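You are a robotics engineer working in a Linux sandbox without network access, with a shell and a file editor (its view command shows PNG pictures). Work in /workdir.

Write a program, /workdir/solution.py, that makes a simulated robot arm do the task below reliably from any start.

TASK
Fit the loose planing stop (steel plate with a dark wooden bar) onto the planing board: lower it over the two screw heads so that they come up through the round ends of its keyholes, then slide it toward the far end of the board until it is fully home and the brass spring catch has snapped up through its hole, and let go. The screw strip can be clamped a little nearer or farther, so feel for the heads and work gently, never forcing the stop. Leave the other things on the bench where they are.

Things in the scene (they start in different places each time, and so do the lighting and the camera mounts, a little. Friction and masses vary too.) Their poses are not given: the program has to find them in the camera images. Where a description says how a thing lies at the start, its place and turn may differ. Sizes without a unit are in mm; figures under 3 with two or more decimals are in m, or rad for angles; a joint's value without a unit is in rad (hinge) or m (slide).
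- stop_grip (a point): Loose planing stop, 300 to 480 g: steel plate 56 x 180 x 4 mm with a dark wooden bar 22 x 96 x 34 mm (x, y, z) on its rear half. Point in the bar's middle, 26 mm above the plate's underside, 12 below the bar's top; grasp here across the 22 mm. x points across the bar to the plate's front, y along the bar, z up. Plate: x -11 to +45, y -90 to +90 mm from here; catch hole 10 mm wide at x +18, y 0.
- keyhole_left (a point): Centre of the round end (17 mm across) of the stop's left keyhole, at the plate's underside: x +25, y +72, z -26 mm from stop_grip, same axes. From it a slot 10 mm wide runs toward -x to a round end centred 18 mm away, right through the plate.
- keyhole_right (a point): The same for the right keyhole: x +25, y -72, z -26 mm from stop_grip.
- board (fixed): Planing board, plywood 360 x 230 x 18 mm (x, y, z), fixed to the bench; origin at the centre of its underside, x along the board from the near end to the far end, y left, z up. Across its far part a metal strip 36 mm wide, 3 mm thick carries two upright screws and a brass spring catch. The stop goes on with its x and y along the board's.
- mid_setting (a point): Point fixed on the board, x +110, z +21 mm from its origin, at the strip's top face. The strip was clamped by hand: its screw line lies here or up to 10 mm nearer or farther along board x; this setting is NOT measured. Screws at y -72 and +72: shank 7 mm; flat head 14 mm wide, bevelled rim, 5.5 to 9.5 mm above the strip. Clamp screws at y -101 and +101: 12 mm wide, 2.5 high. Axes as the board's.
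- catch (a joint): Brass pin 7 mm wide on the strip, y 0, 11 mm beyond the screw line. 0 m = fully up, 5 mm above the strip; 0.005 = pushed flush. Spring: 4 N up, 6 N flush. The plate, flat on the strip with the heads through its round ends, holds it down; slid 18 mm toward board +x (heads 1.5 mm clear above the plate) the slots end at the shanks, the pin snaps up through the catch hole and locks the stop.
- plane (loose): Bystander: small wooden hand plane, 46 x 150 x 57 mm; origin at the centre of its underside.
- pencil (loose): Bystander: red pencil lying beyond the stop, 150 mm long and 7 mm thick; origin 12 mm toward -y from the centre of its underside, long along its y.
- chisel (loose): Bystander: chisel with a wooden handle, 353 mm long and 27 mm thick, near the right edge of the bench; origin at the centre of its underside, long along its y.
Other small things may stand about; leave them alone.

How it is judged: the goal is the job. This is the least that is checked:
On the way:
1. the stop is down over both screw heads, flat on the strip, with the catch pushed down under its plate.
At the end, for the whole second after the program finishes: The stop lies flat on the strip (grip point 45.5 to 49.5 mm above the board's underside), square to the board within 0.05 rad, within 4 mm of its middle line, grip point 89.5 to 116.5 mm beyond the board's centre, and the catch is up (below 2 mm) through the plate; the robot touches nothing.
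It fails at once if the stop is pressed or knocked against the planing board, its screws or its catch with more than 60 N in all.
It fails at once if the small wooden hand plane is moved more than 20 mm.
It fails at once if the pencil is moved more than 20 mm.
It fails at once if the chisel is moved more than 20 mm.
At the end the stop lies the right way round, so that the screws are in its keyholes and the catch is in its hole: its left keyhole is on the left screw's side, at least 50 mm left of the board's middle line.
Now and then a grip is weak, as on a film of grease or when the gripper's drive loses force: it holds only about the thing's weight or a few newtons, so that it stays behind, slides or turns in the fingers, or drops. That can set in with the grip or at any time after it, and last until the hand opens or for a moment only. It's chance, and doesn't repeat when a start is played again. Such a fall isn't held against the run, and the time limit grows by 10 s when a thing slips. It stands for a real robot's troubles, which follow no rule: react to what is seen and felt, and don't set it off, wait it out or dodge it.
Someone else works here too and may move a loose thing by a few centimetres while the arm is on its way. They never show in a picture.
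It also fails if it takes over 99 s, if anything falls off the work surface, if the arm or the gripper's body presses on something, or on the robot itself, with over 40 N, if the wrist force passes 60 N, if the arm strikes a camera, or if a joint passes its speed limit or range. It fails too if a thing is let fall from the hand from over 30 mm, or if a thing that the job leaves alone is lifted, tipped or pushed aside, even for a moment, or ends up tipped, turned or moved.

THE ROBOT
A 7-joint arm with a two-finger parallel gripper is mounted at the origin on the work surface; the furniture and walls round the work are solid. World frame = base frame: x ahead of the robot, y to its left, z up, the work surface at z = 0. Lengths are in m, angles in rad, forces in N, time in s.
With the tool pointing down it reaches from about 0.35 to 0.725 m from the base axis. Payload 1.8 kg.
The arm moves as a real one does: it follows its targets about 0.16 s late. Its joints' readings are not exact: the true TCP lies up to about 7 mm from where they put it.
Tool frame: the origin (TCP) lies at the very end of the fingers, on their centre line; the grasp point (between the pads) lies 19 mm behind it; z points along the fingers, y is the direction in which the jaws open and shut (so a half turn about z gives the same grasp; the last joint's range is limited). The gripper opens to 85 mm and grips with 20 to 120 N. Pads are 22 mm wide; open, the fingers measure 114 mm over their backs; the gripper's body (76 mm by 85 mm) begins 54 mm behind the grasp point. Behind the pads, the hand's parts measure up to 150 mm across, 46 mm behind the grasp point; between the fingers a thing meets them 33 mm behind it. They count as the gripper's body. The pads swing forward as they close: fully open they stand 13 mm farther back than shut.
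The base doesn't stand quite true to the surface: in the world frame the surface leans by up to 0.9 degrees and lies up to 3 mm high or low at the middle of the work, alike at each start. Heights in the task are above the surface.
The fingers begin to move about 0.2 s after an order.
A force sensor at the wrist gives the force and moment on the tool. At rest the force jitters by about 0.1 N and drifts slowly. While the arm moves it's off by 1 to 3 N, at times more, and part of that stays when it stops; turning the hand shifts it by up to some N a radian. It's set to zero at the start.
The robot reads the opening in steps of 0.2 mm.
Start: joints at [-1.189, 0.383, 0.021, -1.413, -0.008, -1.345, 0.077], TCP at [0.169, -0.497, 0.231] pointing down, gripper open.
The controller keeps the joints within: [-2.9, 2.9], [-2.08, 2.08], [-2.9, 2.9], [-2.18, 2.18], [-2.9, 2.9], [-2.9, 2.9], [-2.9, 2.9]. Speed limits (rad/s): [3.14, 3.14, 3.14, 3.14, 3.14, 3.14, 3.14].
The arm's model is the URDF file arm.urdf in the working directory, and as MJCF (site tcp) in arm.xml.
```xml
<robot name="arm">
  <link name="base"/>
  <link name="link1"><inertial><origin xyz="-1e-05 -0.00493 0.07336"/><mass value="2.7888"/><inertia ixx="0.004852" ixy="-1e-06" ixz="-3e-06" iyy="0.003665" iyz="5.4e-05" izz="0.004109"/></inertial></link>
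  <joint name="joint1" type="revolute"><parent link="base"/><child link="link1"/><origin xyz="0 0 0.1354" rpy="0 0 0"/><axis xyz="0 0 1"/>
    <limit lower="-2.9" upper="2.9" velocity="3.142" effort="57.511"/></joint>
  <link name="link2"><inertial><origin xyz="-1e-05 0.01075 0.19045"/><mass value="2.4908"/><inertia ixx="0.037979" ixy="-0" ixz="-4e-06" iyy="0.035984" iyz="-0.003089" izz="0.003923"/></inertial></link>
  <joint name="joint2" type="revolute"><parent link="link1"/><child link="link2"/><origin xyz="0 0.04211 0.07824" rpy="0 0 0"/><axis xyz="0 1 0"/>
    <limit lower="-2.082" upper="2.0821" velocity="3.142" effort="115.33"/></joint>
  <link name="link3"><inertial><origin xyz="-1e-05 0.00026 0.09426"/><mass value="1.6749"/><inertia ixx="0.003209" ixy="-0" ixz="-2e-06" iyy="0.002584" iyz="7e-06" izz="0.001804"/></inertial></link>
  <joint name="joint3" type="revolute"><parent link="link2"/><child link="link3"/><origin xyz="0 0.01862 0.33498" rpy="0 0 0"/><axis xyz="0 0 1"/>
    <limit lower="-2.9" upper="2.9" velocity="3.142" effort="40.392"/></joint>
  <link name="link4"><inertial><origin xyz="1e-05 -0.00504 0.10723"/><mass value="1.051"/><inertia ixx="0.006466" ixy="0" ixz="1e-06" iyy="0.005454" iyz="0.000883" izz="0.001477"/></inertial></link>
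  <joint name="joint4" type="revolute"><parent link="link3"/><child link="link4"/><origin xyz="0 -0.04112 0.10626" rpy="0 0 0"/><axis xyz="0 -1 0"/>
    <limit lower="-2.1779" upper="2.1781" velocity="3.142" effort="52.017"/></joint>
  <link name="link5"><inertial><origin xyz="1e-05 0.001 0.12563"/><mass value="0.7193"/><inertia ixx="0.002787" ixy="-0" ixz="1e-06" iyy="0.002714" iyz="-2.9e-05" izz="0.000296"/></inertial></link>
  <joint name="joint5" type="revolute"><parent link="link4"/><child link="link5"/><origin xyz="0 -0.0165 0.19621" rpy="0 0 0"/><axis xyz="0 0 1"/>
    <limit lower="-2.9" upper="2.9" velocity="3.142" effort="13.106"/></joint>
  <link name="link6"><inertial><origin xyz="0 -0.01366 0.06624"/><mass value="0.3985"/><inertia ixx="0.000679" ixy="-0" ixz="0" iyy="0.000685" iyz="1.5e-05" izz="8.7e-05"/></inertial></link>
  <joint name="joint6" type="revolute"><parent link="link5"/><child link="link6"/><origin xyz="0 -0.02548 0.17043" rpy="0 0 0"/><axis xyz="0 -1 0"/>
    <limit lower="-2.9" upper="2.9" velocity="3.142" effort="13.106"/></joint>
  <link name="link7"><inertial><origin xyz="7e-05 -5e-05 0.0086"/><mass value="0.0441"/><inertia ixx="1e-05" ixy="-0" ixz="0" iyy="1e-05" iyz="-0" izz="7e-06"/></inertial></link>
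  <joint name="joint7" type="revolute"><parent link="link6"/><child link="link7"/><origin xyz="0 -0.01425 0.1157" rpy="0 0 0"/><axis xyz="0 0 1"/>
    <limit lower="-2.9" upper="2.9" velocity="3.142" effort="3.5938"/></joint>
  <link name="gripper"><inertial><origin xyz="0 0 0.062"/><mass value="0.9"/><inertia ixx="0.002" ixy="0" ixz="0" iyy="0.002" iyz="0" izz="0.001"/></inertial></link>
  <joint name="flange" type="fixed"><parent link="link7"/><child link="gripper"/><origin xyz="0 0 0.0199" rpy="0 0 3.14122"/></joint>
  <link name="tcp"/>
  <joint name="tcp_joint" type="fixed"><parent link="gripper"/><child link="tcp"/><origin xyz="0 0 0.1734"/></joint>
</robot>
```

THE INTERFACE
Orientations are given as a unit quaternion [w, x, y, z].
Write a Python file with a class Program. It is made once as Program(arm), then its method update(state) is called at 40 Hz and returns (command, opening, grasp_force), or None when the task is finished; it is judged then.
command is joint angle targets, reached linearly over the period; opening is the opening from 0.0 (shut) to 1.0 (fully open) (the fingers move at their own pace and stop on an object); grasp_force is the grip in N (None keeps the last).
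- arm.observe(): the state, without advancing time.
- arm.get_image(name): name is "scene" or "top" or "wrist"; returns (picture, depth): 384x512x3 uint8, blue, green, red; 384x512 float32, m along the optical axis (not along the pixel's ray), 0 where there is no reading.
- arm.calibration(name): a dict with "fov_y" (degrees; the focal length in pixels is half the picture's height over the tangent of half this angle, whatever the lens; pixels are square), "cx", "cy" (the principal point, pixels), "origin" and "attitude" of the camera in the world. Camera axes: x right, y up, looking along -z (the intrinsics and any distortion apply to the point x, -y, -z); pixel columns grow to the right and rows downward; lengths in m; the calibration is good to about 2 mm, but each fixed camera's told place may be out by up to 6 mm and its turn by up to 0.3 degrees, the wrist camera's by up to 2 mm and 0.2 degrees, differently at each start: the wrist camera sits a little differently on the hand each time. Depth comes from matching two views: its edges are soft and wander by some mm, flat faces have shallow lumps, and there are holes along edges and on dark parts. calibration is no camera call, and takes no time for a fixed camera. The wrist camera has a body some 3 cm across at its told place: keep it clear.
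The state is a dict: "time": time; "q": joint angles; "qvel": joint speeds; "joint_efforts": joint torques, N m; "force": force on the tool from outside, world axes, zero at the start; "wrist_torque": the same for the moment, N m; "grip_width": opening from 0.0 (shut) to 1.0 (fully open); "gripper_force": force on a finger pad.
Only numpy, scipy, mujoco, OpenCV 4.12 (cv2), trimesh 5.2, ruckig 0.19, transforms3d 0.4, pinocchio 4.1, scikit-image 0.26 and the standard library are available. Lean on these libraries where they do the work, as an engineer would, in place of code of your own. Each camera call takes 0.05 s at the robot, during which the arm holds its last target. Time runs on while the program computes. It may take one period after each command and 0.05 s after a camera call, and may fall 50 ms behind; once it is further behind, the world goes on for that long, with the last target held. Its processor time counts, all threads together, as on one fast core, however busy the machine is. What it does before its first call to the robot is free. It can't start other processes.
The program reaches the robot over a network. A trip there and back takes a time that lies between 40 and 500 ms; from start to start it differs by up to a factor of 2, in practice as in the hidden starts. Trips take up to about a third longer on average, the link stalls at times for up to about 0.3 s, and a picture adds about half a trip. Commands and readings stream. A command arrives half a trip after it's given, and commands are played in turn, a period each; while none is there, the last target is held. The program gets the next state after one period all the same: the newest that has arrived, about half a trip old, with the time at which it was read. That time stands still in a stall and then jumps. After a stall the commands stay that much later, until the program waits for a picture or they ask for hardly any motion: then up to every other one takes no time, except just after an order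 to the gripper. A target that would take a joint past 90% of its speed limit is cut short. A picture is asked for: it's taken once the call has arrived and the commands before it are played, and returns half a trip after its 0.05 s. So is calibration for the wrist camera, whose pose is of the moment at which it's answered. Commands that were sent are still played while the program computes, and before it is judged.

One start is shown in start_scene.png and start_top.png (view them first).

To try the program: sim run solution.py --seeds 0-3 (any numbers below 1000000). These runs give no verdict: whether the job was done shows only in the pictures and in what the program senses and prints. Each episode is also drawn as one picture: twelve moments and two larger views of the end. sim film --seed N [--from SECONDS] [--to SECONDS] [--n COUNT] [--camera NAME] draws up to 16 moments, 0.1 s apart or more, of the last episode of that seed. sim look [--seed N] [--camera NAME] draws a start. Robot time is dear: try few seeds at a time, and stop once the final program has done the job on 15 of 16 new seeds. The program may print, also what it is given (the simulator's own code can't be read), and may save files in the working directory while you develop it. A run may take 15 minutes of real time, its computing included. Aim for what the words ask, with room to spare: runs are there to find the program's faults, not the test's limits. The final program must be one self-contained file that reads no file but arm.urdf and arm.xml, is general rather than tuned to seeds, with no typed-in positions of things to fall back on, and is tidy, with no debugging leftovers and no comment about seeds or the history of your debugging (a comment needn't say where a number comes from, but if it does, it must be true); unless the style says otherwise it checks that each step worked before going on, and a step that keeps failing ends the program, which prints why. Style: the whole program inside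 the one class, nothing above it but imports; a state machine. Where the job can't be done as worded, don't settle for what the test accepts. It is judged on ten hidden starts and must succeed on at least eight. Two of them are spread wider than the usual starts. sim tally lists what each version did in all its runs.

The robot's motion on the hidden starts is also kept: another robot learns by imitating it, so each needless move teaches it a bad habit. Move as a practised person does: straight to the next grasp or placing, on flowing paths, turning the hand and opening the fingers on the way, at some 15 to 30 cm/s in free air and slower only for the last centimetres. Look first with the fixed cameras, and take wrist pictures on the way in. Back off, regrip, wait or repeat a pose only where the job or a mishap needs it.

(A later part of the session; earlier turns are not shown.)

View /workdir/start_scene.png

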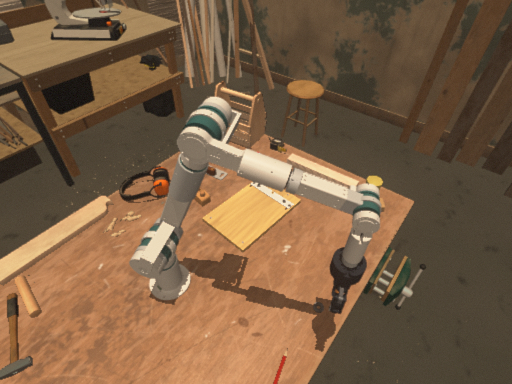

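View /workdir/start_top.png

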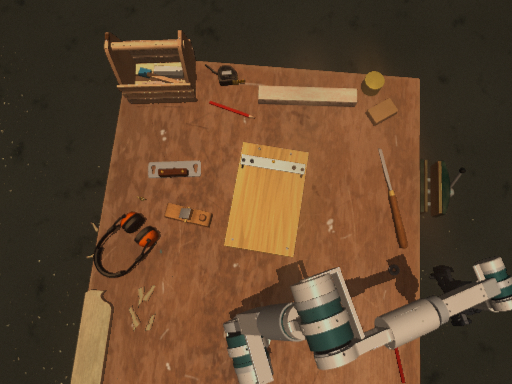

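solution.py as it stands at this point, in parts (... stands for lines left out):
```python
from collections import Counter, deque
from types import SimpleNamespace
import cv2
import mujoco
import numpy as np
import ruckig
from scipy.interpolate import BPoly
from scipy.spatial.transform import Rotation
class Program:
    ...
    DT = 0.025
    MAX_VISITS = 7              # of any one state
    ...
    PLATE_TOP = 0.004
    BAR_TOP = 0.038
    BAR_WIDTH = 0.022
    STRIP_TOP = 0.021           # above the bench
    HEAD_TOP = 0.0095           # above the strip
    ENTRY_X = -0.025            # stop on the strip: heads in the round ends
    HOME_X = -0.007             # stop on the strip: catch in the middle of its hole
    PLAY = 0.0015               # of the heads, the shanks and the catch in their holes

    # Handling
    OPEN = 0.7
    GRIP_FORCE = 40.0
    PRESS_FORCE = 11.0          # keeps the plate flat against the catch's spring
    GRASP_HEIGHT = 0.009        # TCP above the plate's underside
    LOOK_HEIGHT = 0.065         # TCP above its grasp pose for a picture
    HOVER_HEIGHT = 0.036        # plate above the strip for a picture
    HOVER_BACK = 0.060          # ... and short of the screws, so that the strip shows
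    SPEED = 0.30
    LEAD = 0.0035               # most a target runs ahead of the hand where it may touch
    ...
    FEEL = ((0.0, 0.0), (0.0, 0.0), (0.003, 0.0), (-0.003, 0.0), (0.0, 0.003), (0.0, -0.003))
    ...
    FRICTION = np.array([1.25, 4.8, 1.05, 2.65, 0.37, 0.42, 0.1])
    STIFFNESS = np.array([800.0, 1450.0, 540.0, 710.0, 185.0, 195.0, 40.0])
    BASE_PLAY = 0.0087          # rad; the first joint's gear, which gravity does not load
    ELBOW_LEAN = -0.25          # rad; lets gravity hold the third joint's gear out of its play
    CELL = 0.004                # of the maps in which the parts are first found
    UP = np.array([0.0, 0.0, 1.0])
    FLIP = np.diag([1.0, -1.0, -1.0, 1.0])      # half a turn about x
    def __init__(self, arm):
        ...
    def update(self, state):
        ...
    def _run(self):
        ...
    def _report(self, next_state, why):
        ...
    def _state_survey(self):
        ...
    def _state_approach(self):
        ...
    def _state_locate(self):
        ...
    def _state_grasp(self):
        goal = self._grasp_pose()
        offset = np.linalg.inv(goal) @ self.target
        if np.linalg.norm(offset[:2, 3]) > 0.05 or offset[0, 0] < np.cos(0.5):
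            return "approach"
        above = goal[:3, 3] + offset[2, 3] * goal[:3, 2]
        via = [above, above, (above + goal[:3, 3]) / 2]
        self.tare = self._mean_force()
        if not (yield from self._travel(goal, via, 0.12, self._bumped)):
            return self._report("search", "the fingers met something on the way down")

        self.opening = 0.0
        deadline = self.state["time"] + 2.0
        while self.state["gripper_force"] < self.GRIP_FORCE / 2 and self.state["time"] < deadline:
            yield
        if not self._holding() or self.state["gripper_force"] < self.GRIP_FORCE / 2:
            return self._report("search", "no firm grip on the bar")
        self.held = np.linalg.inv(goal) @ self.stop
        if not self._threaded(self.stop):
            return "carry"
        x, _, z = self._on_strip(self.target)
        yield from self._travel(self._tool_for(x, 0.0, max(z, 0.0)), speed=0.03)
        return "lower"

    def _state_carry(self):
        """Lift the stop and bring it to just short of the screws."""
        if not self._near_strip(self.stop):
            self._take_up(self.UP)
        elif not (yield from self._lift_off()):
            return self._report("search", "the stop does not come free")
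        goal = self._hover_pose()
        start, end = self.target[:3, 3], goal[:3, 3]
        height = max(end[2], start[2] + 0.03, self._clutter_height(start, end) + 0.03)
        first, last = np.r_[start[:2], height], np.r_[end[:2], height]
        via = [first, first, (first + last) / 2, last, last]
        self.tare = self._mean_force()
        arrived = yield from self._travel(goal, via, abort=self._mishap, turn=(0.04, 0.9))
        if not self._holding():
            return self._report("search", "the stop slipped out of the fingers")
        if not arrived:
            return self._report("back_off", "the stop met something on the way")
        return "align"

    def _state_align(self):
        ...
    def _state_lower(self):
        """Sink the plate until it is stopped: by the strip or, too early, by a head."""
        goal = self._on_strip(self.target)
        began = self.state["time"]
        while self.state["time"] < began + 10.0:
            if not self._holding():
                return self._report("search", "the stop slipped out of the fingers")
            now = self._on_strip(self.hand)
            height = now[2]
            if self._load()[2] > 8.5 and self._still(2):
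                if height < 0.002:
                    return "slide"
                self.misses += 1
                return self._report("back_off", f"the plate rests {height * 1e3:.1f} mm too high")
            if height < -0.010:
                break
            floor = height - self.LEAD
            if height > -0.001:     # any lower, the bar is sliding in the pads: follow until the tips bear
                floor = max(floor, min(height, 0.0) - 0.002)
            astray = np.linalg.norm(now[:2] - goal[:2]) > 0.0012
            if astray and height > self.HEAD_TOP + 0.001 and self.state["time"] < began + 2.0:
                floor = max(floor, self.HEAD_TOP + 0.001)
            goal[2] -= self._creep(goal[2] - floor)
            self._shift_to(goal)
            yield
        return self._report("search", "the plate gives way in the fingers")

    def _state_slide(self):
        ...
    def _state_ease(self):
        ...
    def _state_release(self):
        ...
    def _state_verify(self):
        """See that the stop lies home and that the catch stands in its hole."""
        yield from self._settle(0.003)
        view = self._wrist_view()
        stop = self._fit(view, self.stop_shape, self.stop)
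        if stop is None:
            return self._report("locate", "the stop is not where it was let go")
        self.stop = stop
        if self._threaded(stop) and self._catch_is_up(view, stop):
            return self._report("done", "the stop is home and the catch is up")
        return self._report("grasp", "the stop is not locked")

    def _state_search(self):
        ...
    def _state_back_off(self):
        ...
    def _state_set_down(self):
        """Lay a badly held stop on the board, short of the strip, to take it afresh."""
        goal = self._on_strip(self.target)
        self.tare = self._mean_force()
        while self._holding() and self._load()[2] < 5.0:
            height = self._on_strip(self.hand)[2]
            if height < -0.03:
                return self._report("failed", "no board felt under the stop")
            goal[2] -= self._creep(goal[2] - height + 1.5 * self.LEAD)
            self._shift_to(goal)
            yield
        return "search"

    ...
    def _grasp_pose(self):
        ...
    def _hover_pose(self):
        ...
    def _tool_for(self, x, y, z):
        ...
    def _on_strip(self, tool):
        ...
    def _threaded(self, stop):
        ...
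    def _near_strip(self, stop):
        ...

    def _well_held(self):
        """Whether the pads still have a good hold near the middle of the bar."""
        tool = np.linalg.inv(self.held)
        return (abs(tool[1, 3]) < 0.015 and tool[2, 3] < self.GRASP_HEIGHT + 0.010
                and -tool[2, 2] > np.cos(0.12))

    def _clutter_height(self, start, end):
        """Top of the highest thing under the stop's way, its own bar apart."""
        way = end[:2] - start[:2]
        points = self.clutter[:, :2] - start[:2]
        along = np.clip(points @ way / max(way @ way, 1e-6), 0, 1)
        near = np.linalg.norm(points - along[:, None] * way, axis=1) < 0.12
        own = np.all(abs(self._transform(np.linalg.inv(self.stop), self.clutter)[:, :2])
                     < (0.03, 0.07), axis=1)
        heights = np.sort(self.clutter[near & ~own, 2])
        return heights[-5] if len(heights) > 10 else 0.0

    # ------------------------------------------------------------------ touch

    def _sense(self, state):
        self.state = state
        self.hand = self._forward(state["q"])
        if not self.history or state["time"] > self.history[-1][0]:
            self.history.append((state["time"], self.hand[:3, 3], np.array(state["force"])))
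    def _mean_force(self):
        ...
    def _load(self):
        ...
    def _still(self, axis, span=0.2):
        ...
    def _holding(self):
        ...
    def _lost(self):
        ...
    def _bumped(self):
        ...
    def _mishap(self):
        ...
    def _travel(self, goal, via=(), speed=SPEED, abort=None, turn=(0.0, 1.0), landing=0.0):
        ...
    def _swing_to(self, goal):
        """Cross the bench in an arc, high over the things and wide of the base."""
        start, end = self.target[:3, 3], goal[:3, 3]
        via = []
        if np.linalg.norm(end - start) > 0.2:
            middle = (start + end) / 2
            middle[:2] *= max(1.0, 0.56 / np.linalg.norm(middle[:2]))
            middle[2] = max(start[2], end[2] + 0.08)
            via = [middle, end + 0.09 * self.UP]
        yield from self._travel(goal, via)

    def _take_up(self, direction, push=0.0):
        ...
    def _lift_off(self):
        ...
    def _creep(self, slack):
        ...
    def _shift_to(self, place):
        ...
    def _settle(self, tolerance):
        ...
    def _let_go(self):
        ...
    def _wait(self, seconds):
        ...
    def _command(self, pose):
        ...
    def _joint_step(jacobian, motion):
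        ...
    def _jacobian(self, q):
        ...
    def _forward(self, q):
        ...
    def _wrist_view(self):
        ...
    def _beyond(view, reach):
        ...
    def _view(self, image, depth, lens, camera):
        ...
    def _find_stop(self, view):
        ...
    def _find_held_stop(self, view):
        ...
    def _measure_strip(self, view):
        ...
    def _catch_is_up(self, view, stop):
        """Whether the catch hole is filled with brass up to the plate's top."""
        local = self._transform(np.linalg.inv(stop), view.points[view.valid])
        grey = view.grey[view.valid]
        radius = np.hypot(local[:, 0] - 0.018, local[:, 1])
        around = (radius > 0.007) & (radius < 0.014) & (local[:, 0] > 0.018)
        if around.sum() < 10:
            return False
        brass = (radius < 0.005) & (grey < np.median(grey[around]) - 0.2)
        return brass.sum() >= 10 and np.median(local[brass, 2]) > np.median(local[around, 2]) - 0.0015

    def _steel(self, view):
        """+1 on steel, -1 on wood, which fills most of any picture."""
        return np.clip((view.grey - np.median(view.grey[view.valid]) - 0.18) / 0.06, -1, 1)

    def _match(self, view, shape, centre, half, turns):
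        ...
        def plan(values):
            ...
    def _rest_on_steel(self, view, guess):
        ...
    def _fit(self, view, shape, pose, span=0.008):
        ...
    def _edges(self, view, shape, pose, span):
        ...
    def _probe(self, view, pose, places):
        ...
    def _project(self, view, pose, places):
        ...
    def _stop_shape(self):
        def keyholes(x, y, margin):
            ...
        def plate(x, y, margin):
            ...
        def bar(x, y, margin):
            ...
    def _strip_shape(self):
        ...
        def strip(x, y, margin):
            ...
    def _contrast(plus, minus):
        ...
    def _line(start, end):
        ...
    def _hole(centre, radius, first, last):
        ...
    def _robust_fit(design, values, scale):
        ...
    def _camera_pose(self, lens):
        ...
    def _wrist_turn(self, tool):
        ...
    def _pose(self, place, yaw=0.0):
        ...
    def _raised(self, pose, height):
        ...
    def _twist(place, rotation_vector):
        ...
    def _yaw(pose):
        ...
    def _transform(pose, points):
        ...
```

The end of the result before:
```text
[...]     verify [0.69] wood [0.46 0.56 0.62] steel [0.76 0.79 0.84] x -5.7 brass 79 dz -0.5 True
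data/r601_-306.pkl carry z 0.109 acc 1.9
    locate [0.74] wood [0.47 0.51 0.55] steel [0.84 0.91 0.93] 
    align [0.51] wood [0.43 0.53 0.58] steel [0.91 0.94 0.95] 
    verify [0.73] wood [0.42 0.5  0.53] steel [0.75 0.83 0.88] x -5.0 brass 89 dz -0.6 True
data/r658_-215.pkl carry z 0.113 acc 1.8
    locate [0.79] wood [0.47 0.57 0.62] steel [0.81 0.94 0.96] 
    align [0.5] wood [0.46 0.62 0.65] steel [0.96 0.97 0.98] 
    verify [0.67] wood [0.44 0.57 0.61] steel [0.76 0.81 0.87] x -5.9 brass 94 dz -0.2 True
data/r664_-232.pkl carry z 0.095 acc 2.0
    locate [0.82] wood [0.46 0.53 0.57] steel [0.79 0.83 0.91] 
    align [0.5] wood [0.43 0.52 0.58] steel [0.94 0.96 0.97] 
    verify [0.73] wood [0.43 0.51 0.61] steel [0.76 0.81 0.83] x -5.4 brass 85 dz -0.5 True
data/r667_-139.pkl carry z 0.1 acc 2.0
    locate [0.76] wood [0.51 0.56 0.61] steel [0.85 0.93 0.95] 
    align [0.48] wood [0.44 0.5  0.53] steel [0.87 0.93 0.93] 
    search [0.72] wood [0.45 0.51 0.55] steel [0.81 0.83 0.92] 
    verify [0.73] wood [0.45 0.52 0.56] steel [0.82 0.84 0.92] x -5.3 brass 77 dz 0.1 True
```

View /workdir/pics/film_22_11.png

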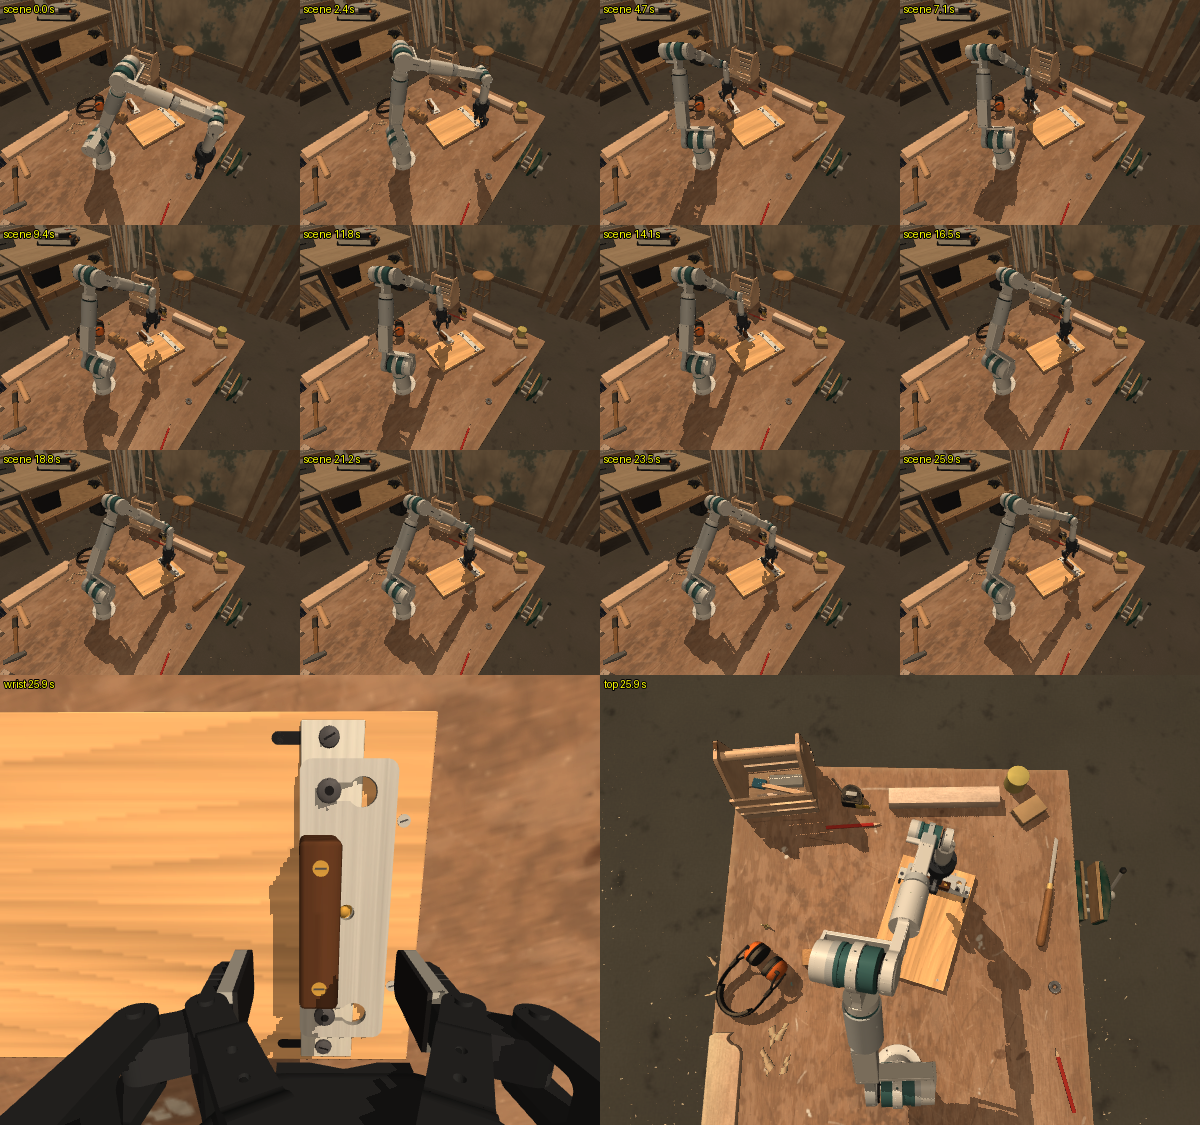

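```bash
cd /workdir; python - <<'E'
exec(open('ed.py').read())
between('''        start, end = self.target[:3, 3], goal[:3, 3]
        height = max(end[2]''','''        self.tare = self._mean_force()
        arrived = yield from self._travel(goal, via, abort''','''        start, end = self.target[:3, 3], goal[:3, 3]
        heights = np.maximum(self._clutter_heights(goal @ self.held) + 0.03, end[2])
        first = np.r_[start[:2], max(heights[:8].max(), start[2] + 0.03)]
        last = np.r_[end[:2], heights[4:].max()]
        middle = np.r_[(start + end)[:2] / 2, max(first[2], last[2])]
        via = [first, first, first, middle, last, last]
''')
between('''    def _clutter_height''','''    # ------------------------------------------------------------------ touch''','''    def _clutter_heights(self, goal):
        """Top of the highest thing under the stop at twelve places on its way to `goal`."""
        x, y, _ = self._transform(np.linalg.inv(self.stop), self.clutter).T
        others = self.clutter[(abs(x) > 0.03) | (abs(y) > 0.07)]
        turn = self._yaw(np.linalg.inv(self.stop) @ goal)
        heights = []
        for share in np.linspace(0, 1, 12):
            place = (1 - share) * self.stop[:3, 3] + share * goal[:3, 3]
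            pose = self._pose(place, self._yaw(self.stop) + share * turn)
            x, y, _ = self._transform(np.linalg.inv(pose), others).T
            under = np.sort(others[(abs(x - 0.017) < 0.06) & (abs(y) < 0.12), 2])
            heights.append(under[-5] if len(under) > 10 else 0.0)
        return np.array(heights)

''')
rep('''        began = self.state["time"]
        while self.state["time"] < began + 10.0:''','''        press = 0.002           # how far the target goes below the flat height
        began = self.state["time"]
        while self.state["time"] < began + 10.0:''')
between('''            floor = height - self.LEAD
''','''            astray =''','''            if height < 0.001:
                press += self.DT * 0.001
            floor = max(height - self.LEAD, min(height, 0.0) - press)
''')
rep('''            if height < -0.010:
''','''            if height < -0.010:     # a weak grip slides only until the fingertips bear on the plate
''')
rep('''        stop = self._fit(view, self.stop_shape, self.stop)
        if stop is None:
            return self._report("locate", "the stop is not where it was let go")
''','''        stop = self._fit(view, self.stop_shape, self.stop)
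        if stop is None:
            stop = self._find_stop(view)
        if stop is None:
            return self._report("search", "the stop is not where it was let go")
''')
rep("self._load()[2] < 5.0:","self._load()[2] < 12.0:")
rep("brass.sum() >= 10 and np.median(local[brass, 2]) > np.median(local[around, 2]) - 0.0015","brass.sum() >= 20 and np.median(local[brass, 2]) > np.median(local[around, 2]) - 0.0025")
rep("- 0.18) / 0.06","- 0.16) / 0.06")
rep('''    OPEN = 0.7
''','''    OPEN = 0.7                  # leaves the wrist camera a clear view
    NARROW = 0.5                # on the way down, to keep clear of the neighbours
''')
rep('''        self.tare = self._mean_force()
        if not (yield from self._travel(goal, via, 0.12, self._bumped)):''','''        self.opening = self.NARROW
        self.tare = self._mean_force()
        if not (yield from self._travel(goal, via, 0.15, self._bumped)):''')
save()
E
cat solution.py; awk 'length>110' solution.py
```

```text
from collections import Counter, deque
from types import SimpleNamespace

import cv2
import mujoco
import numpy as np
import ruckig
from scipy.interpolate import BPoly
from scipy.spatial.transform import Rotation


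class Program:
    """Fits the planing stop over its two screws and slides it home.

    A state machine: each _state_* method is a generator that yields once per control
    period and returns the name of the next state.

        survey -> approach -> locate -> grasp -> carry -> align -> lower -> slide
               -> release -> verify -> done
        mishaps: search (stop lost), back_off (it came down on a head), ease (it sticks),
                 set_down (it has shifted in the fingers)

    Poses are 4x4 matrices in the world frame unless named otherwise. The stop's frame has
    the axes of stop_grip and lies below it, in the plate's underside. The strip's frame has
    the board's axes and lies on the strip's top face, midway between the screws.
    """

    DT = 0.025
    MAX_VISITS = 7              # of any one state

    # The parts, m
    PLATE_TOP = 0.004
    BAR_TOP = 0.038
    BAR_WIDTH = 0.022
    STRIP_TOP = 0.021           # above the bench
    HEAD_TOP = 0.0095           # above the strip
    ENTRY_X = -0.025            # stop on the strip: heads in the round ends
    HOME_X = -0.007             # stop on the strip: catch in the middle of its hole
    PLAY = 0.0015               # of the heads, the shanks and the catch in their holes

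    # Handling
    OPEN = 0.7                  # leaves the wrist camera a clear view
    NARROW = 0.5                # on the way down, to keep clear of the neighbours
    GRIP_FORCE = 40.0
    PRESS_FORCE = 11.0          # keeps the plate flat against the catch's spring
    GRASP_HEIGHT = 0.009        # TCP above the plate's underside
    LOOK_HEIGHT = 0.065         # TCP above its grasp pose for a picture
    HOVER_HEIGHT = 0.036        # plate above the strip for a picture
    HOVER_BACK = 0.060          # ... and short of the screws, so that the strip shows
    SPEED = 0.30
    LEAD = 0.0035               # most a target runs ahead of the hand where it may touch
    # Where to feel for the heads, off their measured place, on the first try and after each miss
    FEEL = ((0.0, 0.0), (0.0, 0.0), (0.003, 0.0), (-0.003, 0.0), (0.0, 0.003), (0.0, -0.003))

    # The joints' dry friction, N m, and their stiffness in contact, N m / rad
    FRICTION = np.array([1.25, 4.8, 1.05, 2.65, 0.37, 0.42, 0.1])
    STIFFNESS = np.array([800.0, 1450.0, 540.0, 710.0, 185.0, 195.0, 40.0])
    BASE_PLAY = 0.0087          # rad; the first joint's gear, which gravity does not load
    ELBOW_LEAN = -0.25          # rad; lets gravity hold the third joint's gear out of its play

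    CELL = 0.004                # of the maps in which the parts are first found
    UP = np.array([0.0, 0.0, 1.0])
    FLIP = np.diag([1.0, -1.0, -1.0, 1.0])      # half a turn about x

    def __init__(self, arm):
        self.arm = arm
        self.model = mujoco.MjModel.from_xml_path("arm.xml")
        self.data = mujoco.MjData(self.model)
        self.stop_shape = self._stop_shape()
        self.strip_shape = self._strip_shape()

        self.history = deque(maxlen=60)
        self._sense(arm.observe())
        self.q = np.array(self.state["q"])
        self.target = self.hand.copy()
        self.home = self.hand.copy()
        self.preload = np.zeros(7)      # offset of the joint targets, see _take_up
        self.eased = np.zeros(7)        # the same, smoothed
        self.opening = 1.0
        self.tare = np.zeros(3)

        self.lens = None        # the wrist camera's calibration
        self.mount = None       # the wrist camera in the tool frame
        self.stop = None        # where the stop was last known to be
        self.strip = None
        self.strip_measured = False
        self.held = None        # the stop in the tool frame
        self.clutter = None     # points of whatever stands on the bench
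        self.visits = Counter()
        self.misses = 0         # times the plate has come down on a head
        self.why = ""
        self.steps = self._run()

    def update(self, state):
        self._sense(state)
        try:
            next(self.steps)
        except StopIteration:
            return None
        self.eased += 0.3 * (self.preload - self.eased)
        return self.q + self.eased, self.opening, self.GRIP_FORCE

    def _run(self):
        name = "survey"
        while name not in ("done", "failed"):
            self.visits[name] += 1
            if self.visits[name] > self.MAX_VISITS:
                name = self._report("failed", f"step '{name}' keeps failing ({self.why})")
            else:
                name = yield from getattr(self, "_state_" + name)()

    def _report(self, next_state, why):
        self.why = why
        print(f"{self.state['time']:.1f} s: {why} -> {next_state}")
        return next_state

    # ------------------------------------------------------------------ states

    def _state_survey(self):
        """Find the stop and the strip roughly, with the top camera."""
        image, depth = self.arm.get_image("top")
        lens = self.arm.calibration("top")
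        view = self._view(image, depth, lens, self._camera_pose(lens))
        self.lens = self.arm.calibration("wrist")
        self._sense(self.arm.observe())
        self.mount = np.linalg.inv(self.hand) @ self._camera_pose(self.lens)

        x, y, z = np.moveaxis(view.points, -1, 0)
        bench = view.points[view.valid & (x > 0.1) & (abs(z) < 0.03)][::7]
        level = self._robust_fit(np.c_[bench[:, :2], np.ones(len(bench))], bench[:, 2], 0.005)[0]
        z -= level[0] * x + level[1] * y + level[2]
        view.valid &= (z > -0.03) & (z < 0.10)
        self.clutter = view.points[view.valid & (z > 0.03)]

        area, turns = (np.array([0.5, 0.0]), (0.3, 0.56)), np.arange(0, 2 * np.pi, np.pi / 36)
        stop, stop_score = self._match(view, self.stop_shape, *area, turns)
        strip, strip_score = self._match(view, self.strip_shape, *area, turns[:len(turns) // 2])
        if min(stop_score, strip_score) < 0.55:
            yield from self._wait(0.2)
            return self._report("survey", "the top camera does not show both stop and strip")

        # The strip looks alike both ways round, but the long part of the board lies behind it.
        x, y, z = self._transform(np.linalg.inv(strip), view.points[view.valid]).T
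        board = (abs(x) > 0.09) & (abs(x) < 0.27) & (abs(y) < 0.10) & (abs(z - 0.018) < 0.007)
        turn = np.pi if np.sum(np.sign(x[board])) > 0 else 0.0
        self.strip, self.strip_measured = strip @ self._pose(self.STRIP_TOP * self.UP, turn), False
        self.stop = stop
        return "approach"

    def _state_approach(self):
        """Bring the open hand to just above the stop."""
        self.opening = self.OPEN
        yield from self._swing_to(self._raised(self._grasp_pose(), self.LOOK_HEIGHT))
        return "locate"

    def _state_locate(self):
        """Measure the stop from close by; it may have been moved meanwhile."""
        yield from self._settle(0.005)
        view = self._wrist_view()
        stop = self._find_stop(view)
        if stop is None:
            return self._report("search", "the stop is not under the hand")
        self.stop = stop
        seen = view.points[view.valid & (view.points[..., 2] > 0.035)]
        self.clutter = np.vstack([self.clutter, seen[::10]])
        return "grasp"

    def _state_grasp(self):
        goal = self._grasp_pose()
        offset = np.linalg.inv(goal) @ self.target
        if np.linalg.norm(offset[:2, 3]) > 0.05 or offset[0, 0] < np.cos(0.5):
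            return "approach"
        above = goal[:3, 3] + offset[2, 3] * goal[:3, 2]
        via = [above, above, (above + goal[:3, 3]) / 2]
        self.opening = self.NARROW
        self.tare = self._mean_force()
        if not (yield from self._travel(goal, via, 0.15, self._bumped)):
            return self._report("search", "the fingers met something on the way down")

        self.opening = 0.0
        deadline = self.state["time"] + 2.0
        while self.state["gripper_force"] < self.GRIP_FORCE / 2 and self.state["time"] < deadline:
            yield
        if not self._holding() or self.state["gripper_force"] < self.GRIP_FORCE / 2:
            return self._report("search", "no firm grip on the bar")
        self.held = np.linalg.inv(goal) @ self.stop
        if not self._threaded(self.stop):
            return "carry"
        x, _, z = self._on_strip(self.target)
        yield from self._travel(self._tool_for(x, 0.0, max(z, 0.0)), speed=0.03)
        return "lower"

    def _state_carry(self):
        """Lift the stop and bring it to just short of the screws."""
        if not self._near_strip(self.stop):
            self._take_up(self.UP)
        elif not (yield from self._lift_off()):
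            return self._report("search", "the stop does not come free")
        goal = self._hover_pose()
        start, end = self.target[:3, 3], goal[:3, 3]
        heights = np.maximum(self._clutter_heights(goal @ self.held) + 0.03, end[2])
        first = np.r_[start[:2], max(heights[:8].max(), start[2] + 0.03)]
        last = np.r_[end[:2], heights[4:].max()]
        middle = np.r_[(start + end)[:2] / 2, max(first[2], last[2])]
        via = [first, first, first, middle, last, last]
        self.tare = self._mean_force()
        arrived = yield from self._travel(goal, via, abort=self._mishap, turn=(0.04, 0.9))
        if not self._holding():
            return self._report("search", "the stop slipped out of the fingers")
        if not arrived:
            return self._report("back_off", "the stop met something on the way")
        return "align"

    def _state_align(self):
        """Measure stop and strip in one picture, then put the keyholes over the heads."""
        yield from self._settle(0.001)
        view = self._wrist_view()
        if not self._holding():
            return self._report("search", "the stop slipped out of the fingers")
        stop = self._find_held_stop(view)
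        if stop is None:
            return self._report("set_down", "the stop cannot be made out in the hand")
        self.held = np.linalg.inv(self.hand) @ stop
        if not self._well_held():
            return self._report("set_down", "the stop has shifted too far in the fingers")
        if not self._measure_strip(view):
            return self._report("back_off", "the strip cannot be made out")
        self.strip = self.strip @ self._pose([*self.FEEL[self.misses % len(self.FEEL)], 0.0])

        goal = self._tool_for(self.ENTRY_X, 0.0, self.HEAD_TOP + 0.004)
        corner = np.r_[goal[:2, 3], self.target[2, 3]]
        via = [corner, corner, corner, (corner + goal[:3, 3]) / 2]
        self.tare = self._mean_force()
        arrived = yield from self._travel(goal, via, 0.15, self._mishap, (0.0, 0.6), landing=0.025)
        if arrived:
            yield from self._settle(0.003)
        if not self._holding():
            return self._report("search", "the stop slipped out of the fingers")
        if self._bumped() or not arrived:
            return self._report("back_off", "the stop met something above the heads")
        self.tare = self._mean_force()
        return "lower"

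    def _state_lower(self):
        """Sink the plate until it is stopped: by the strip or, too early, by a head."""
        goal = self._on_strip(self.target)
        press = 0.002           # how far the target goes below the flat height
        began = self.state["time"]
        while self.state["time"] < began + 10.0:
            if not self._holding():
                return self._report("search", "the stop slipped out of the fingers")
            now = self._on_strip(self.hand)
            height = now[2]
            if self._load()[2] > 8.5 and self._still(2):
                if height < 0.002:
                    return "slide"
                self.misses += 1
                return self._report("back_off", f"the plate rests {height * 1e3:.1f} mm too high")
            if height < -0.010:     # a weak grip slides only until the fingertips bear on the plate
                break
            if height < 0.001:
                press += self.DT * 0.001
            floor = max(height - self.LEAD, min(height, 0.0) - press)
            astray = np.linalg.norm(now[:2] - goal[:2]) > 0.0012
            if astray and height > self.HEAD_TOP + 0.001 and self.state["time"] < began + 2.0:
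                floor = max(floor, self.HEAD_TOP + 0.001)
            goal[2] -= self._creep(goal[2] - floor)
            self._shift_to(goal)
            yield
        return self._report("search", "the plate gives way in the fingers")

    def _state_slide(self):
        """Keep the plate pressed flat and push it along until the slots end."""
        self._take_up(self.strip[:3, 0], push=2.0)
        goal = self._on_strip(self.target)
        end = self.HOME_X + self.PLAY
        began = advanced = self.state["time"]
        while self.state["time"] < began + 8.0:
            now, load = self._on_strip(self.hand), self._load()
            if not self._holding() or now[0] > end + 0.004:
                break
            slack = min(now[0] + 0.008, max(now[0] + 0.002, end + 0.003)) - goal[0]
            if slack > 0.0005:
                advanced = self.state["time"]
            waited = self.state["time"] - advanced
            if now[0] > self.HOME_X - self.PLAY / 2 and waited > 0.4 and self._still(0, 0.25):
                break
            if waited > 1.2 and self._still(0, 0.8):
                if self.visits["ease"] >= 2:
                    break
                return self._report("ease", "the stop sticks short of home")
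            goal[0] += self._creep(slack)
            goal[1] = np.clip(goal[1] - self.DT * 1.5 * now[1], -0.006, 0.006)
            goal[2] += self.DT * 0.0001 * (load[2] - self.PRESS_FORCE)
            goal[2] = max(goal[2], now[2] - self.LEAD)
            self._shift_to(goal)
            yield
        return "release"

    def _state_ease(self):
        """Stop pushing, so that a shank caught at the mouth of its slot can find the middle."""
        goal, now = self._on_strip(self.target), self._on_strip(self.hand)
        self.preload[1:] = 0.0
        for x in np.linspace(goal[0], now[0] - 0.002, 16):
            self._shift_to(np.r_[x, goal[1:]])
            yield
        yield from self._wait(0.8)
        return "slide"

    def _state_release(self):
        """Ease off, open the fingers and rise clear."""
        self.stop = self.hand @ self.held
        yield from self._let_go()
        yield from self._travel(self._raised(self.target, self.LOOK_HEIGHT))
        return "verify"

    def _state_verify(self):
        """See that the stop lies home and that the catch stands in its hole."""
        yield from self._settle(0.003)
        view = self._wrist_view()
        stop = self._fit(view, self.stop_shape, self.stop)
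< truncated lines 322-643 >
...shadow."""
        focal = depth.shape[0] / 2 / np.tan(np.radians(lens["fov_y"]) / 2)
        centre = np.array([lens["cx"], lens["cy"]])
        depth = cv2.medianBlur(depth, 3)
        rows, columns = np.indices(depth.shape)
        rays = np.dstack([(columns - centre[0]) / focal, (rows - centre[1]) / focal, np.ones(depth.shape)])
        colour = image.astype(np.float32)
        return SimpleNamespace(camera=camera, focal=focal, centre=centre, depth=depth, valid=depth > 0,
                               points=self._transform(camera, rays * depth[..., None]),
                               grey=colour[..., 0] / (colour[..., 2] + 8.0))

    def _find_stop(self, view):
        """The lying stop, wherever and however turned it is in a wrist picture."""
        half = 0.12 + self.hand[2, 3]
        guess, score = self._match(view, self.stop_shape, self.hand[:2, 3], (half, half),
                                   np.arange(0, 2 * np.pi, np.pi / 45))
        if score < 0.25:
            return None
        return self._fit(view, self.stop_shape, self._rest_on_steel(view, guess))

    def _find_held_stop(self, view):
        """The stop in the fingers, where it may have slid or turned."""
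        expected = self.hand @ self.held
        stop = self._fit(view, self.stop_shape, expected)
        if stop is None:
            stop = self._fit(view, self.stop_shape, self._rest_on_steel(view, expected), 0.016)
        return stop

    def _measure_strip(self, view):
        view.valid = self._beyond(view, 0.03)
        turns = self._yaw(self.strip) + np.linspace(-0.08, 0.08, 9)
        guess, _ = self._match(view, self.strip_shape, self.strip[:2, 3], (0.03, 0.03), turns)
        local = self._transform(np.linalg.inv(guess), view.points[view.valid])
        board = local[(abs(local[:, 0]) < 0.06) & (abs(local[:, 1]) < 0.1), 2]
        if len(board) < 500:
            return False
        strip = self._fit(view, self.strip_shape, self._raised(guess, np.median(board) + 0.002), 0.012)
        if strip is not None:
            self.strip, self.strip_measured = strip, True
        return strip is not None

    def _catch_is_up(self, view, stop):
        """Whether the catch hole is filled with brass up to the plate's top."""
        local = self._transform(np.linalg.inv(stop), view.points[view.valid])
        grey = view.grey[view.valid]
        radius = np.hypot(local[:, 0] - 0.018, local[:, 1])
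        around = (radius > 0.007) & (radius < 0.014) & (local[:, 0] > 0.018)
        if around.sum() < 10:
            return False
        brass = (radius < 0.005) & (grey < np.median(grey[around]) - 0.2)
        return brass.sum() >= 20 and np.median(local[brass, 2]) > np.median(local[around, 2]) - 0.0025

    def _steel(self, view):
        """+1 on steel, -1 on wood, which fills most of any picture."""
        return np.clip((view.grey - np.median(view.grey[view.valid]) - 0.16) / 0.06, -1, 1)

    def _match(self, view, shape, centre, half, turns):
        """The level pose that best fits plan maps of steel and of height, and its score (up to 1)."""
        margin = shape.steel.shape[0] // 2
        size = 2 * (np.round(np.array(half) / self.CELL).astype(int) + margin) + 1
        corner = centre - (size // 2) * self.CELL
        points = view.points[view.valid]
        cells = np.round((points[:, :2] - corner) / self.CELL).astype(int)
        inside = np.all((cells >= 0) & (cells < size), axis=1)
        index = np.ravel_multi_index(cells[inside].T, size)

        def plan(values):
            total = np.bincount(index, values[inside], size.prod()).reshape(size)
            return cv2.GaussianBlur(total.astype(np.float32), (3, 3), 0.6)

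        count = np.maximum(plan(np.ones(len(points))), 0.05)
        steel = plan(self._steel(view)[view.valid]) / count
        height = plan(np.clip(points[:, 2] - np.median(points[:, 2]), -0.02, 0.06)) / count
        best = (-np.inf, None)
        for turn in turns:
            warp = cv2.getRotationMatrix2D((margin, margin), np.degrees(turn), 1.0)
            scores = [cv2.matchTemplate(seen, cv2.warpAffine(pattern, warp, pattern.shape), cv2.TM_CCORR)
                      for seen, pattern in ((steel, shape.steel), (height, shape.height))]
            score = 0.7 * scores[0] + 0.3 * np.clip(scores[1], -1, 1)
            peak = np.unravel_index(score.argmax(), score.shape)
            if score[peak] > best[0]:
                best = (score[peak], self._pose([*(corner + (np.array(peak) + margin) * self.CELL), 0], turn))
        return best[1], best[0]

    def _rest_on_steel(self, view, guess):
        """A guess at the stop, raised and tilted onto the steel seen within its outline."""
        steel = view.valid & (self._steel(view) > 0)
        x, y, z = self._transform(np.linalg.inv(guess), view.points[steel]).T
        front = (x > 0.022) & (x < 0.042) & (abs(y) < 0.086)
        ends = (x > -0.008) & (x < 0.042) & (abs(y) > 0.055) & (abs(y) < 0.086)
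        on = front | ends
        if on.sum() < 100:
            return guess
        rise, *slope = self._robust_fit(np.c_[np.ones(on.sum()), x[on], y[on]],
                                        z[on] - self.PLATE_TOP, 0.002)[0]
        return guess @ self._twist([0, 0, rise], [np.arctan(slope[1]), -np.arctan(slope[0]), 0])

    def _fit(self, view, shape, pose, span=0.008):
        """Refine a pose: height and tilt from depth, place and turn from the steel's outline.

        Returns None unless enough of the part is seen and agrees with the model.
        """
        for span in (span, span, 0.005, 0.003, 0.002, 0.002):
            points, valid = self._probe(view, pose, shape.faces)
            gap = points[:, 2] - shape.faces[:, 2]
            valid &= abs(gap) < 0.010
            if valid.sum() < 40:
                return None
            x, y = points[valid, :2].T
            (rise, roll, pitch), flat = self._robust_fit(np.c_[np.ones(len(x)), y, -x], gap[valid], 0.001)
            pose = pose @ self._twist([0, 0, rise], [roll, pitch, 0])

            places, normals, shifts = self._edges(view, shape, pose, span)
            if len(shifts) < 25:
                return None
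            lever = places[:, 0] * normals[:, 1] - places[:, 1] * normals[:, 0]
            glare = np.ones(len(shifts))        # lighting makes the whole outline swell or shrink
            (dx, dy, turn, _), sharp = self._robust_fit(np.c_[normals[:, :2], lever, glare], shifts,
                                                        max(0.0006, span / 5))
            pose = pose @ self._twist([dx, dy, 0], [0, 0, turn])
        support = (normals[sharp, :2] ** 2).sum(axis=0)
        return pose if flat.mean() > 0.6 and sharp.mean() > 0.6 and support.min() > 4 else None

    def _edges(self, view, shape, pose, span):
        """How far outward of the model's outline the picture turns from steel to wood."""
        places, normals = shape.edges[:, :3].copy(), np.c_[shape.edges[:, 3:5], np.zeros(len(shape.edges))]
        points, valid = self._probe(view, pose, places - 0.002 * normals)
        valid &= abs(points[:, 2] - places[:, 2]) < 0.008
        eye = (np.linalg.inv(pose) @ view.camera)[:3, 3]
        wall_shows = np.sum((eye - places) * normals, axis=1) > 0
        places[wall_shows, 2] = shape.edges[wall_shows, 5]

        pitch = 0.00025
        offsets = np.arange(-span - 0.001, span + 0.001 + pitch / 2, pitch)
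        pixels = self._project(view, pose, places[:, None] + offsets[:, None] * normals[:, None])
        profile = cv2.remap(view.grey, pixels.astype(np.float32), None, cv2.INTER_LINEAR,
                            borderMode=cv2.BORDER_REPLICATE)
        profile = cv2.GaussianBlur(profile, (7, 1), 1.5)
        drop = profile[:, :-8] - profile[:, 8:]
        peak = drop.max(axis=1)
        valid &= (peak > 0.14) & (drop.argmax(axis=1) > 0) & (drop.argmax(axis=1) < drop.shape[1] - 1)
        offsets = offsets[4:-4]
        close = abs(offsets - offsets[drop.argmax(axis=1)][:, None]) < 0.0015
        weight = (np.maximum(drop - 0.6 * peak[:, None], 0) * close)[valid]
        return places[valid], normals[valid], weight @ offsets / weight.sum(axis=1)

    def _probe(self, view, pose, places):
        """The points measured, in a part's frame, where the picture should show these places."""
        pixels = np.round(self._project(view, pose, places)).astype(int)
        inside = np.clip(pixels, 2, np.array(view.depth.shape[::-1]) - 3)
        columns, rows = inside.T
        valid = np.all(pixels == inside, axis=1) & view.valid[rows, columns]
        return self._transform(np.linalg.inv(pose), view.points[rows, columns]), valid

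    def _project(self, view, pose, places):
        local = self._transform(np.linalg.inv(view.camera) @ pose, places)
        return view.centre + view.focal * local[..., :2] / local[..., 2:]

    # ------------------------------------------------------------------ models of the parts
    # steel, height: plan patterns for _match. faces: points on level faces.
    # edges: x, y, z of the steel's rim, its outward normal, z down to which its wall shows as steel.

    def _stop_shape(self):
        def keyholes(x, y, margin):
            return ((np.hypot(x - 0.025, abs(y) - 0.072) < 0.0085 + margin)
                    | (np.hypot(x - np.clip(x, 0.007, 0.025), abs(y) - 0.072) < 0.005 + margin))

        def plate(x, y, margin):
            return (abs(x - 0.017) < 0.028 + margin) & (abs(y) < 0.090 + margin)

        def bar(x, y, margin):
            return (abs(x) < 0.011 + margin) & (abs(y) < 0.048 + margin)

        x, y = np.mgrid[-28:29, -28:29] * self.CELL
        steel = plate(x, y, 0) & ~bar(x, y, 0) & ~keyholes(x, y, 0)
        patterns = dict(steel=self._contrast(steel, plate(x, y, 0.010) & ~steel) / 2,
                        height=self._contrast(bar(x, y, -0.002), steel) / 0.03)

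        x, y = np.mgrid[-0.012:0.046:0.003, -0.09:0.09:0.003]
        steel = (plate(x, y, -0.004) & ~bar(x, y, 0.010) & ~keyholes(x, y, 0.004)
                 & (np.hypot(x - 0.018, y) > 0.009))
        faces = np.c_[x[steel], y[steel], np.full(steel.sum(), self.PLATE_TOP)]

        rims = [self._line((0.045, -0.082), (0.045, 0.082))]
        for side in (1, -1):
            ahead = slice(None, None, side)
            rims += [self._line(*[(0.038, side * 0.09), (-0.004, side * 0.09)][ahead]),
                     self._line(*[(-0.011, side * 0.082), (-0.011, side * 0.056)][ahead]),
                     self._line((0.007, side * 0.072 + 0.005), (0.016, side * 0.072 + 0.005)),
                     self._line((0.016, side * 0.072 - 0.005), (0.007, side * 0.072 - 0.005)),
                     self._hole((0.025, side * 0.072), 0.0085, -2.2, 2.2),
                     self._hole((0.007, side * 0.072), 0.005, 1.7, 4.6)]
        rims = np.vstack(rims)
        edges = np.insert(rims, (2, 4), (self.PLATE_TOP, 0.0), axis=1)
        return SimpleNamespace(faces=faces, edges=edges, **patterns)

    def _strip_shape(self):
        near, far, half = -0.016, 0.020, 0.110      # the screw line is off the strip's middle

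        def strip(x, y, margin):
            return (x > near - margin) & (x < far + margin) & (abs(y) < half + margin)

        x, y = np.mgrid[-38:39, -38:39] * self.CELL
        steel = strip(x, y, 0.001)
        board = (abs(x) > 0.03) & (abs(x) < 0.055) & (abs(y) < 0.10)
        bench = (abs(x) < 0.055) & (abs(y) > 0.125) & (abs(y) < 0.142)
        patterns = dict(steel=self._contrast(steel, strip(x, y, 0.015) & ~steel) / 2,
                        height=self._contrast(board, bench) / 0.018)

        x, y = np.mgrid[-0.13:0.055:0.004, -0.108:0.109:0.004]
        steel = strip(x, y, -0.004) & (abs(y) < 0.058) & (np.hypot(x - 0.011, y) > 0.009)
        level = steel | ~strip(x, y, 0.006)
        faces = np.c_[x[level], y[level], np.where(steel, 0.0, -0.003)[level]]

        rims = np.vstack([self._line((far, -0.094), (far, 0.094)),
                          self._line((near, 0.094), (near, -0.094)),
                          self._line((far - 0.002, half), (near + 0.002, half)),
                          self._line((near + 0.002, -half), (far - 0.002, -half))])
        collar = self._hole((0.011, 0.0), 0.0052, 0.0, 6.0)     # the brass round the catch
        edges = np.vstack([np.insert(rims, (2, 4), (0.0, -0.0015), axis=1),
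                           np.insert(collar, (2, 4), (0.0, 0.0), axis=1)])
        return SimpleNamespace(faces=faces, edges=edges, **patterns)

    @staticmethod
    def _contrast(plus, minus):
        return (plus / plus.sum() - minus / minus.sum()).astype(np.float32)

    @staticmethod
    def _line(start, end):
        """Rim points and normals; the steel lies to the left on the way from start to end."""
        way = np.subtract(end, start)
        length = np.linalg.norm(way)
        points = np.linspace(start, end, int(length / 0.002) + 1)
        return np.c_[points, np.tile([way[1], -way[0]], (len(points), 1)) / length]

    @staticmethod
    def _hole(centre, radius, first, last):
        angles = np.linspace(first, last, int((last - first) * radius / 0.0015) + 1)
        spokes = np.c_[np.cos(angles), np.sin(angles)]
        return np.c_[centre + radius * spokes, -spokes]

    # ------------------------------------------------------------------ geometry

    @staticmethod
    def _robust_fit(design, values, scale):
        """Least squares that discounts outliers; returns the solution and the inliers."""
        weights = np.ones(len(values))
        for width in scale * np.array([6, 4, 2, 1.5, 1, 1, 1, 1]):
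            weighted = design.T * weights
            solution = np.linalg.solve(weighted @ design + 1e-6 * np.eye(design.shape[1]), weighted @ values)
            misfit = values - design @ solution
            weights = 1 / (1 + (misfit / width) ** 2) ** 2
        return solution, abs(misfit) < 1.5 * scale

    def _camera_pose(self, lens):
        """With z along the line of sight and y down the picture."""
        turn = Rotation.from_quat(lens["attitude"], scalar_first=True).as_rotvec()
        return self._twist(lens["origin"], turn) @ self.FLIP

    def _wrist_turn(self, tool):
        """The hand's heading against its bearing from the base: about what the last joint must turn."""
        turn = self._yaw(tool) - np.arctan2(tool[1, 3], tool[0, 3])
        return (turn + np.pi) % (2 * np.pi) - np.pi

    def _pose(self, place, yaw=0.0):
        return self._twist(place, yaw * self.UP)

    def _raised(self, pose, height):
        return self._pose(height * self.UP) @ pose

    @staticmethod
    def _twist(place, rotation_vector):
        pose = np.eye(4)
        pose[:3, :3], pose[:3, 3] = Rotation.from_rotvec(rotation_vector).as_matrix(), place
        return pose

    @staticmethod
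    def _yaw(pose):
        return np.arctan2(pose[1, 0], pose[0, 0])

    @staticmethod
    def _transform(pose, points):
        return points @ pose[:3, :3].T + pose[:3, 3]
```

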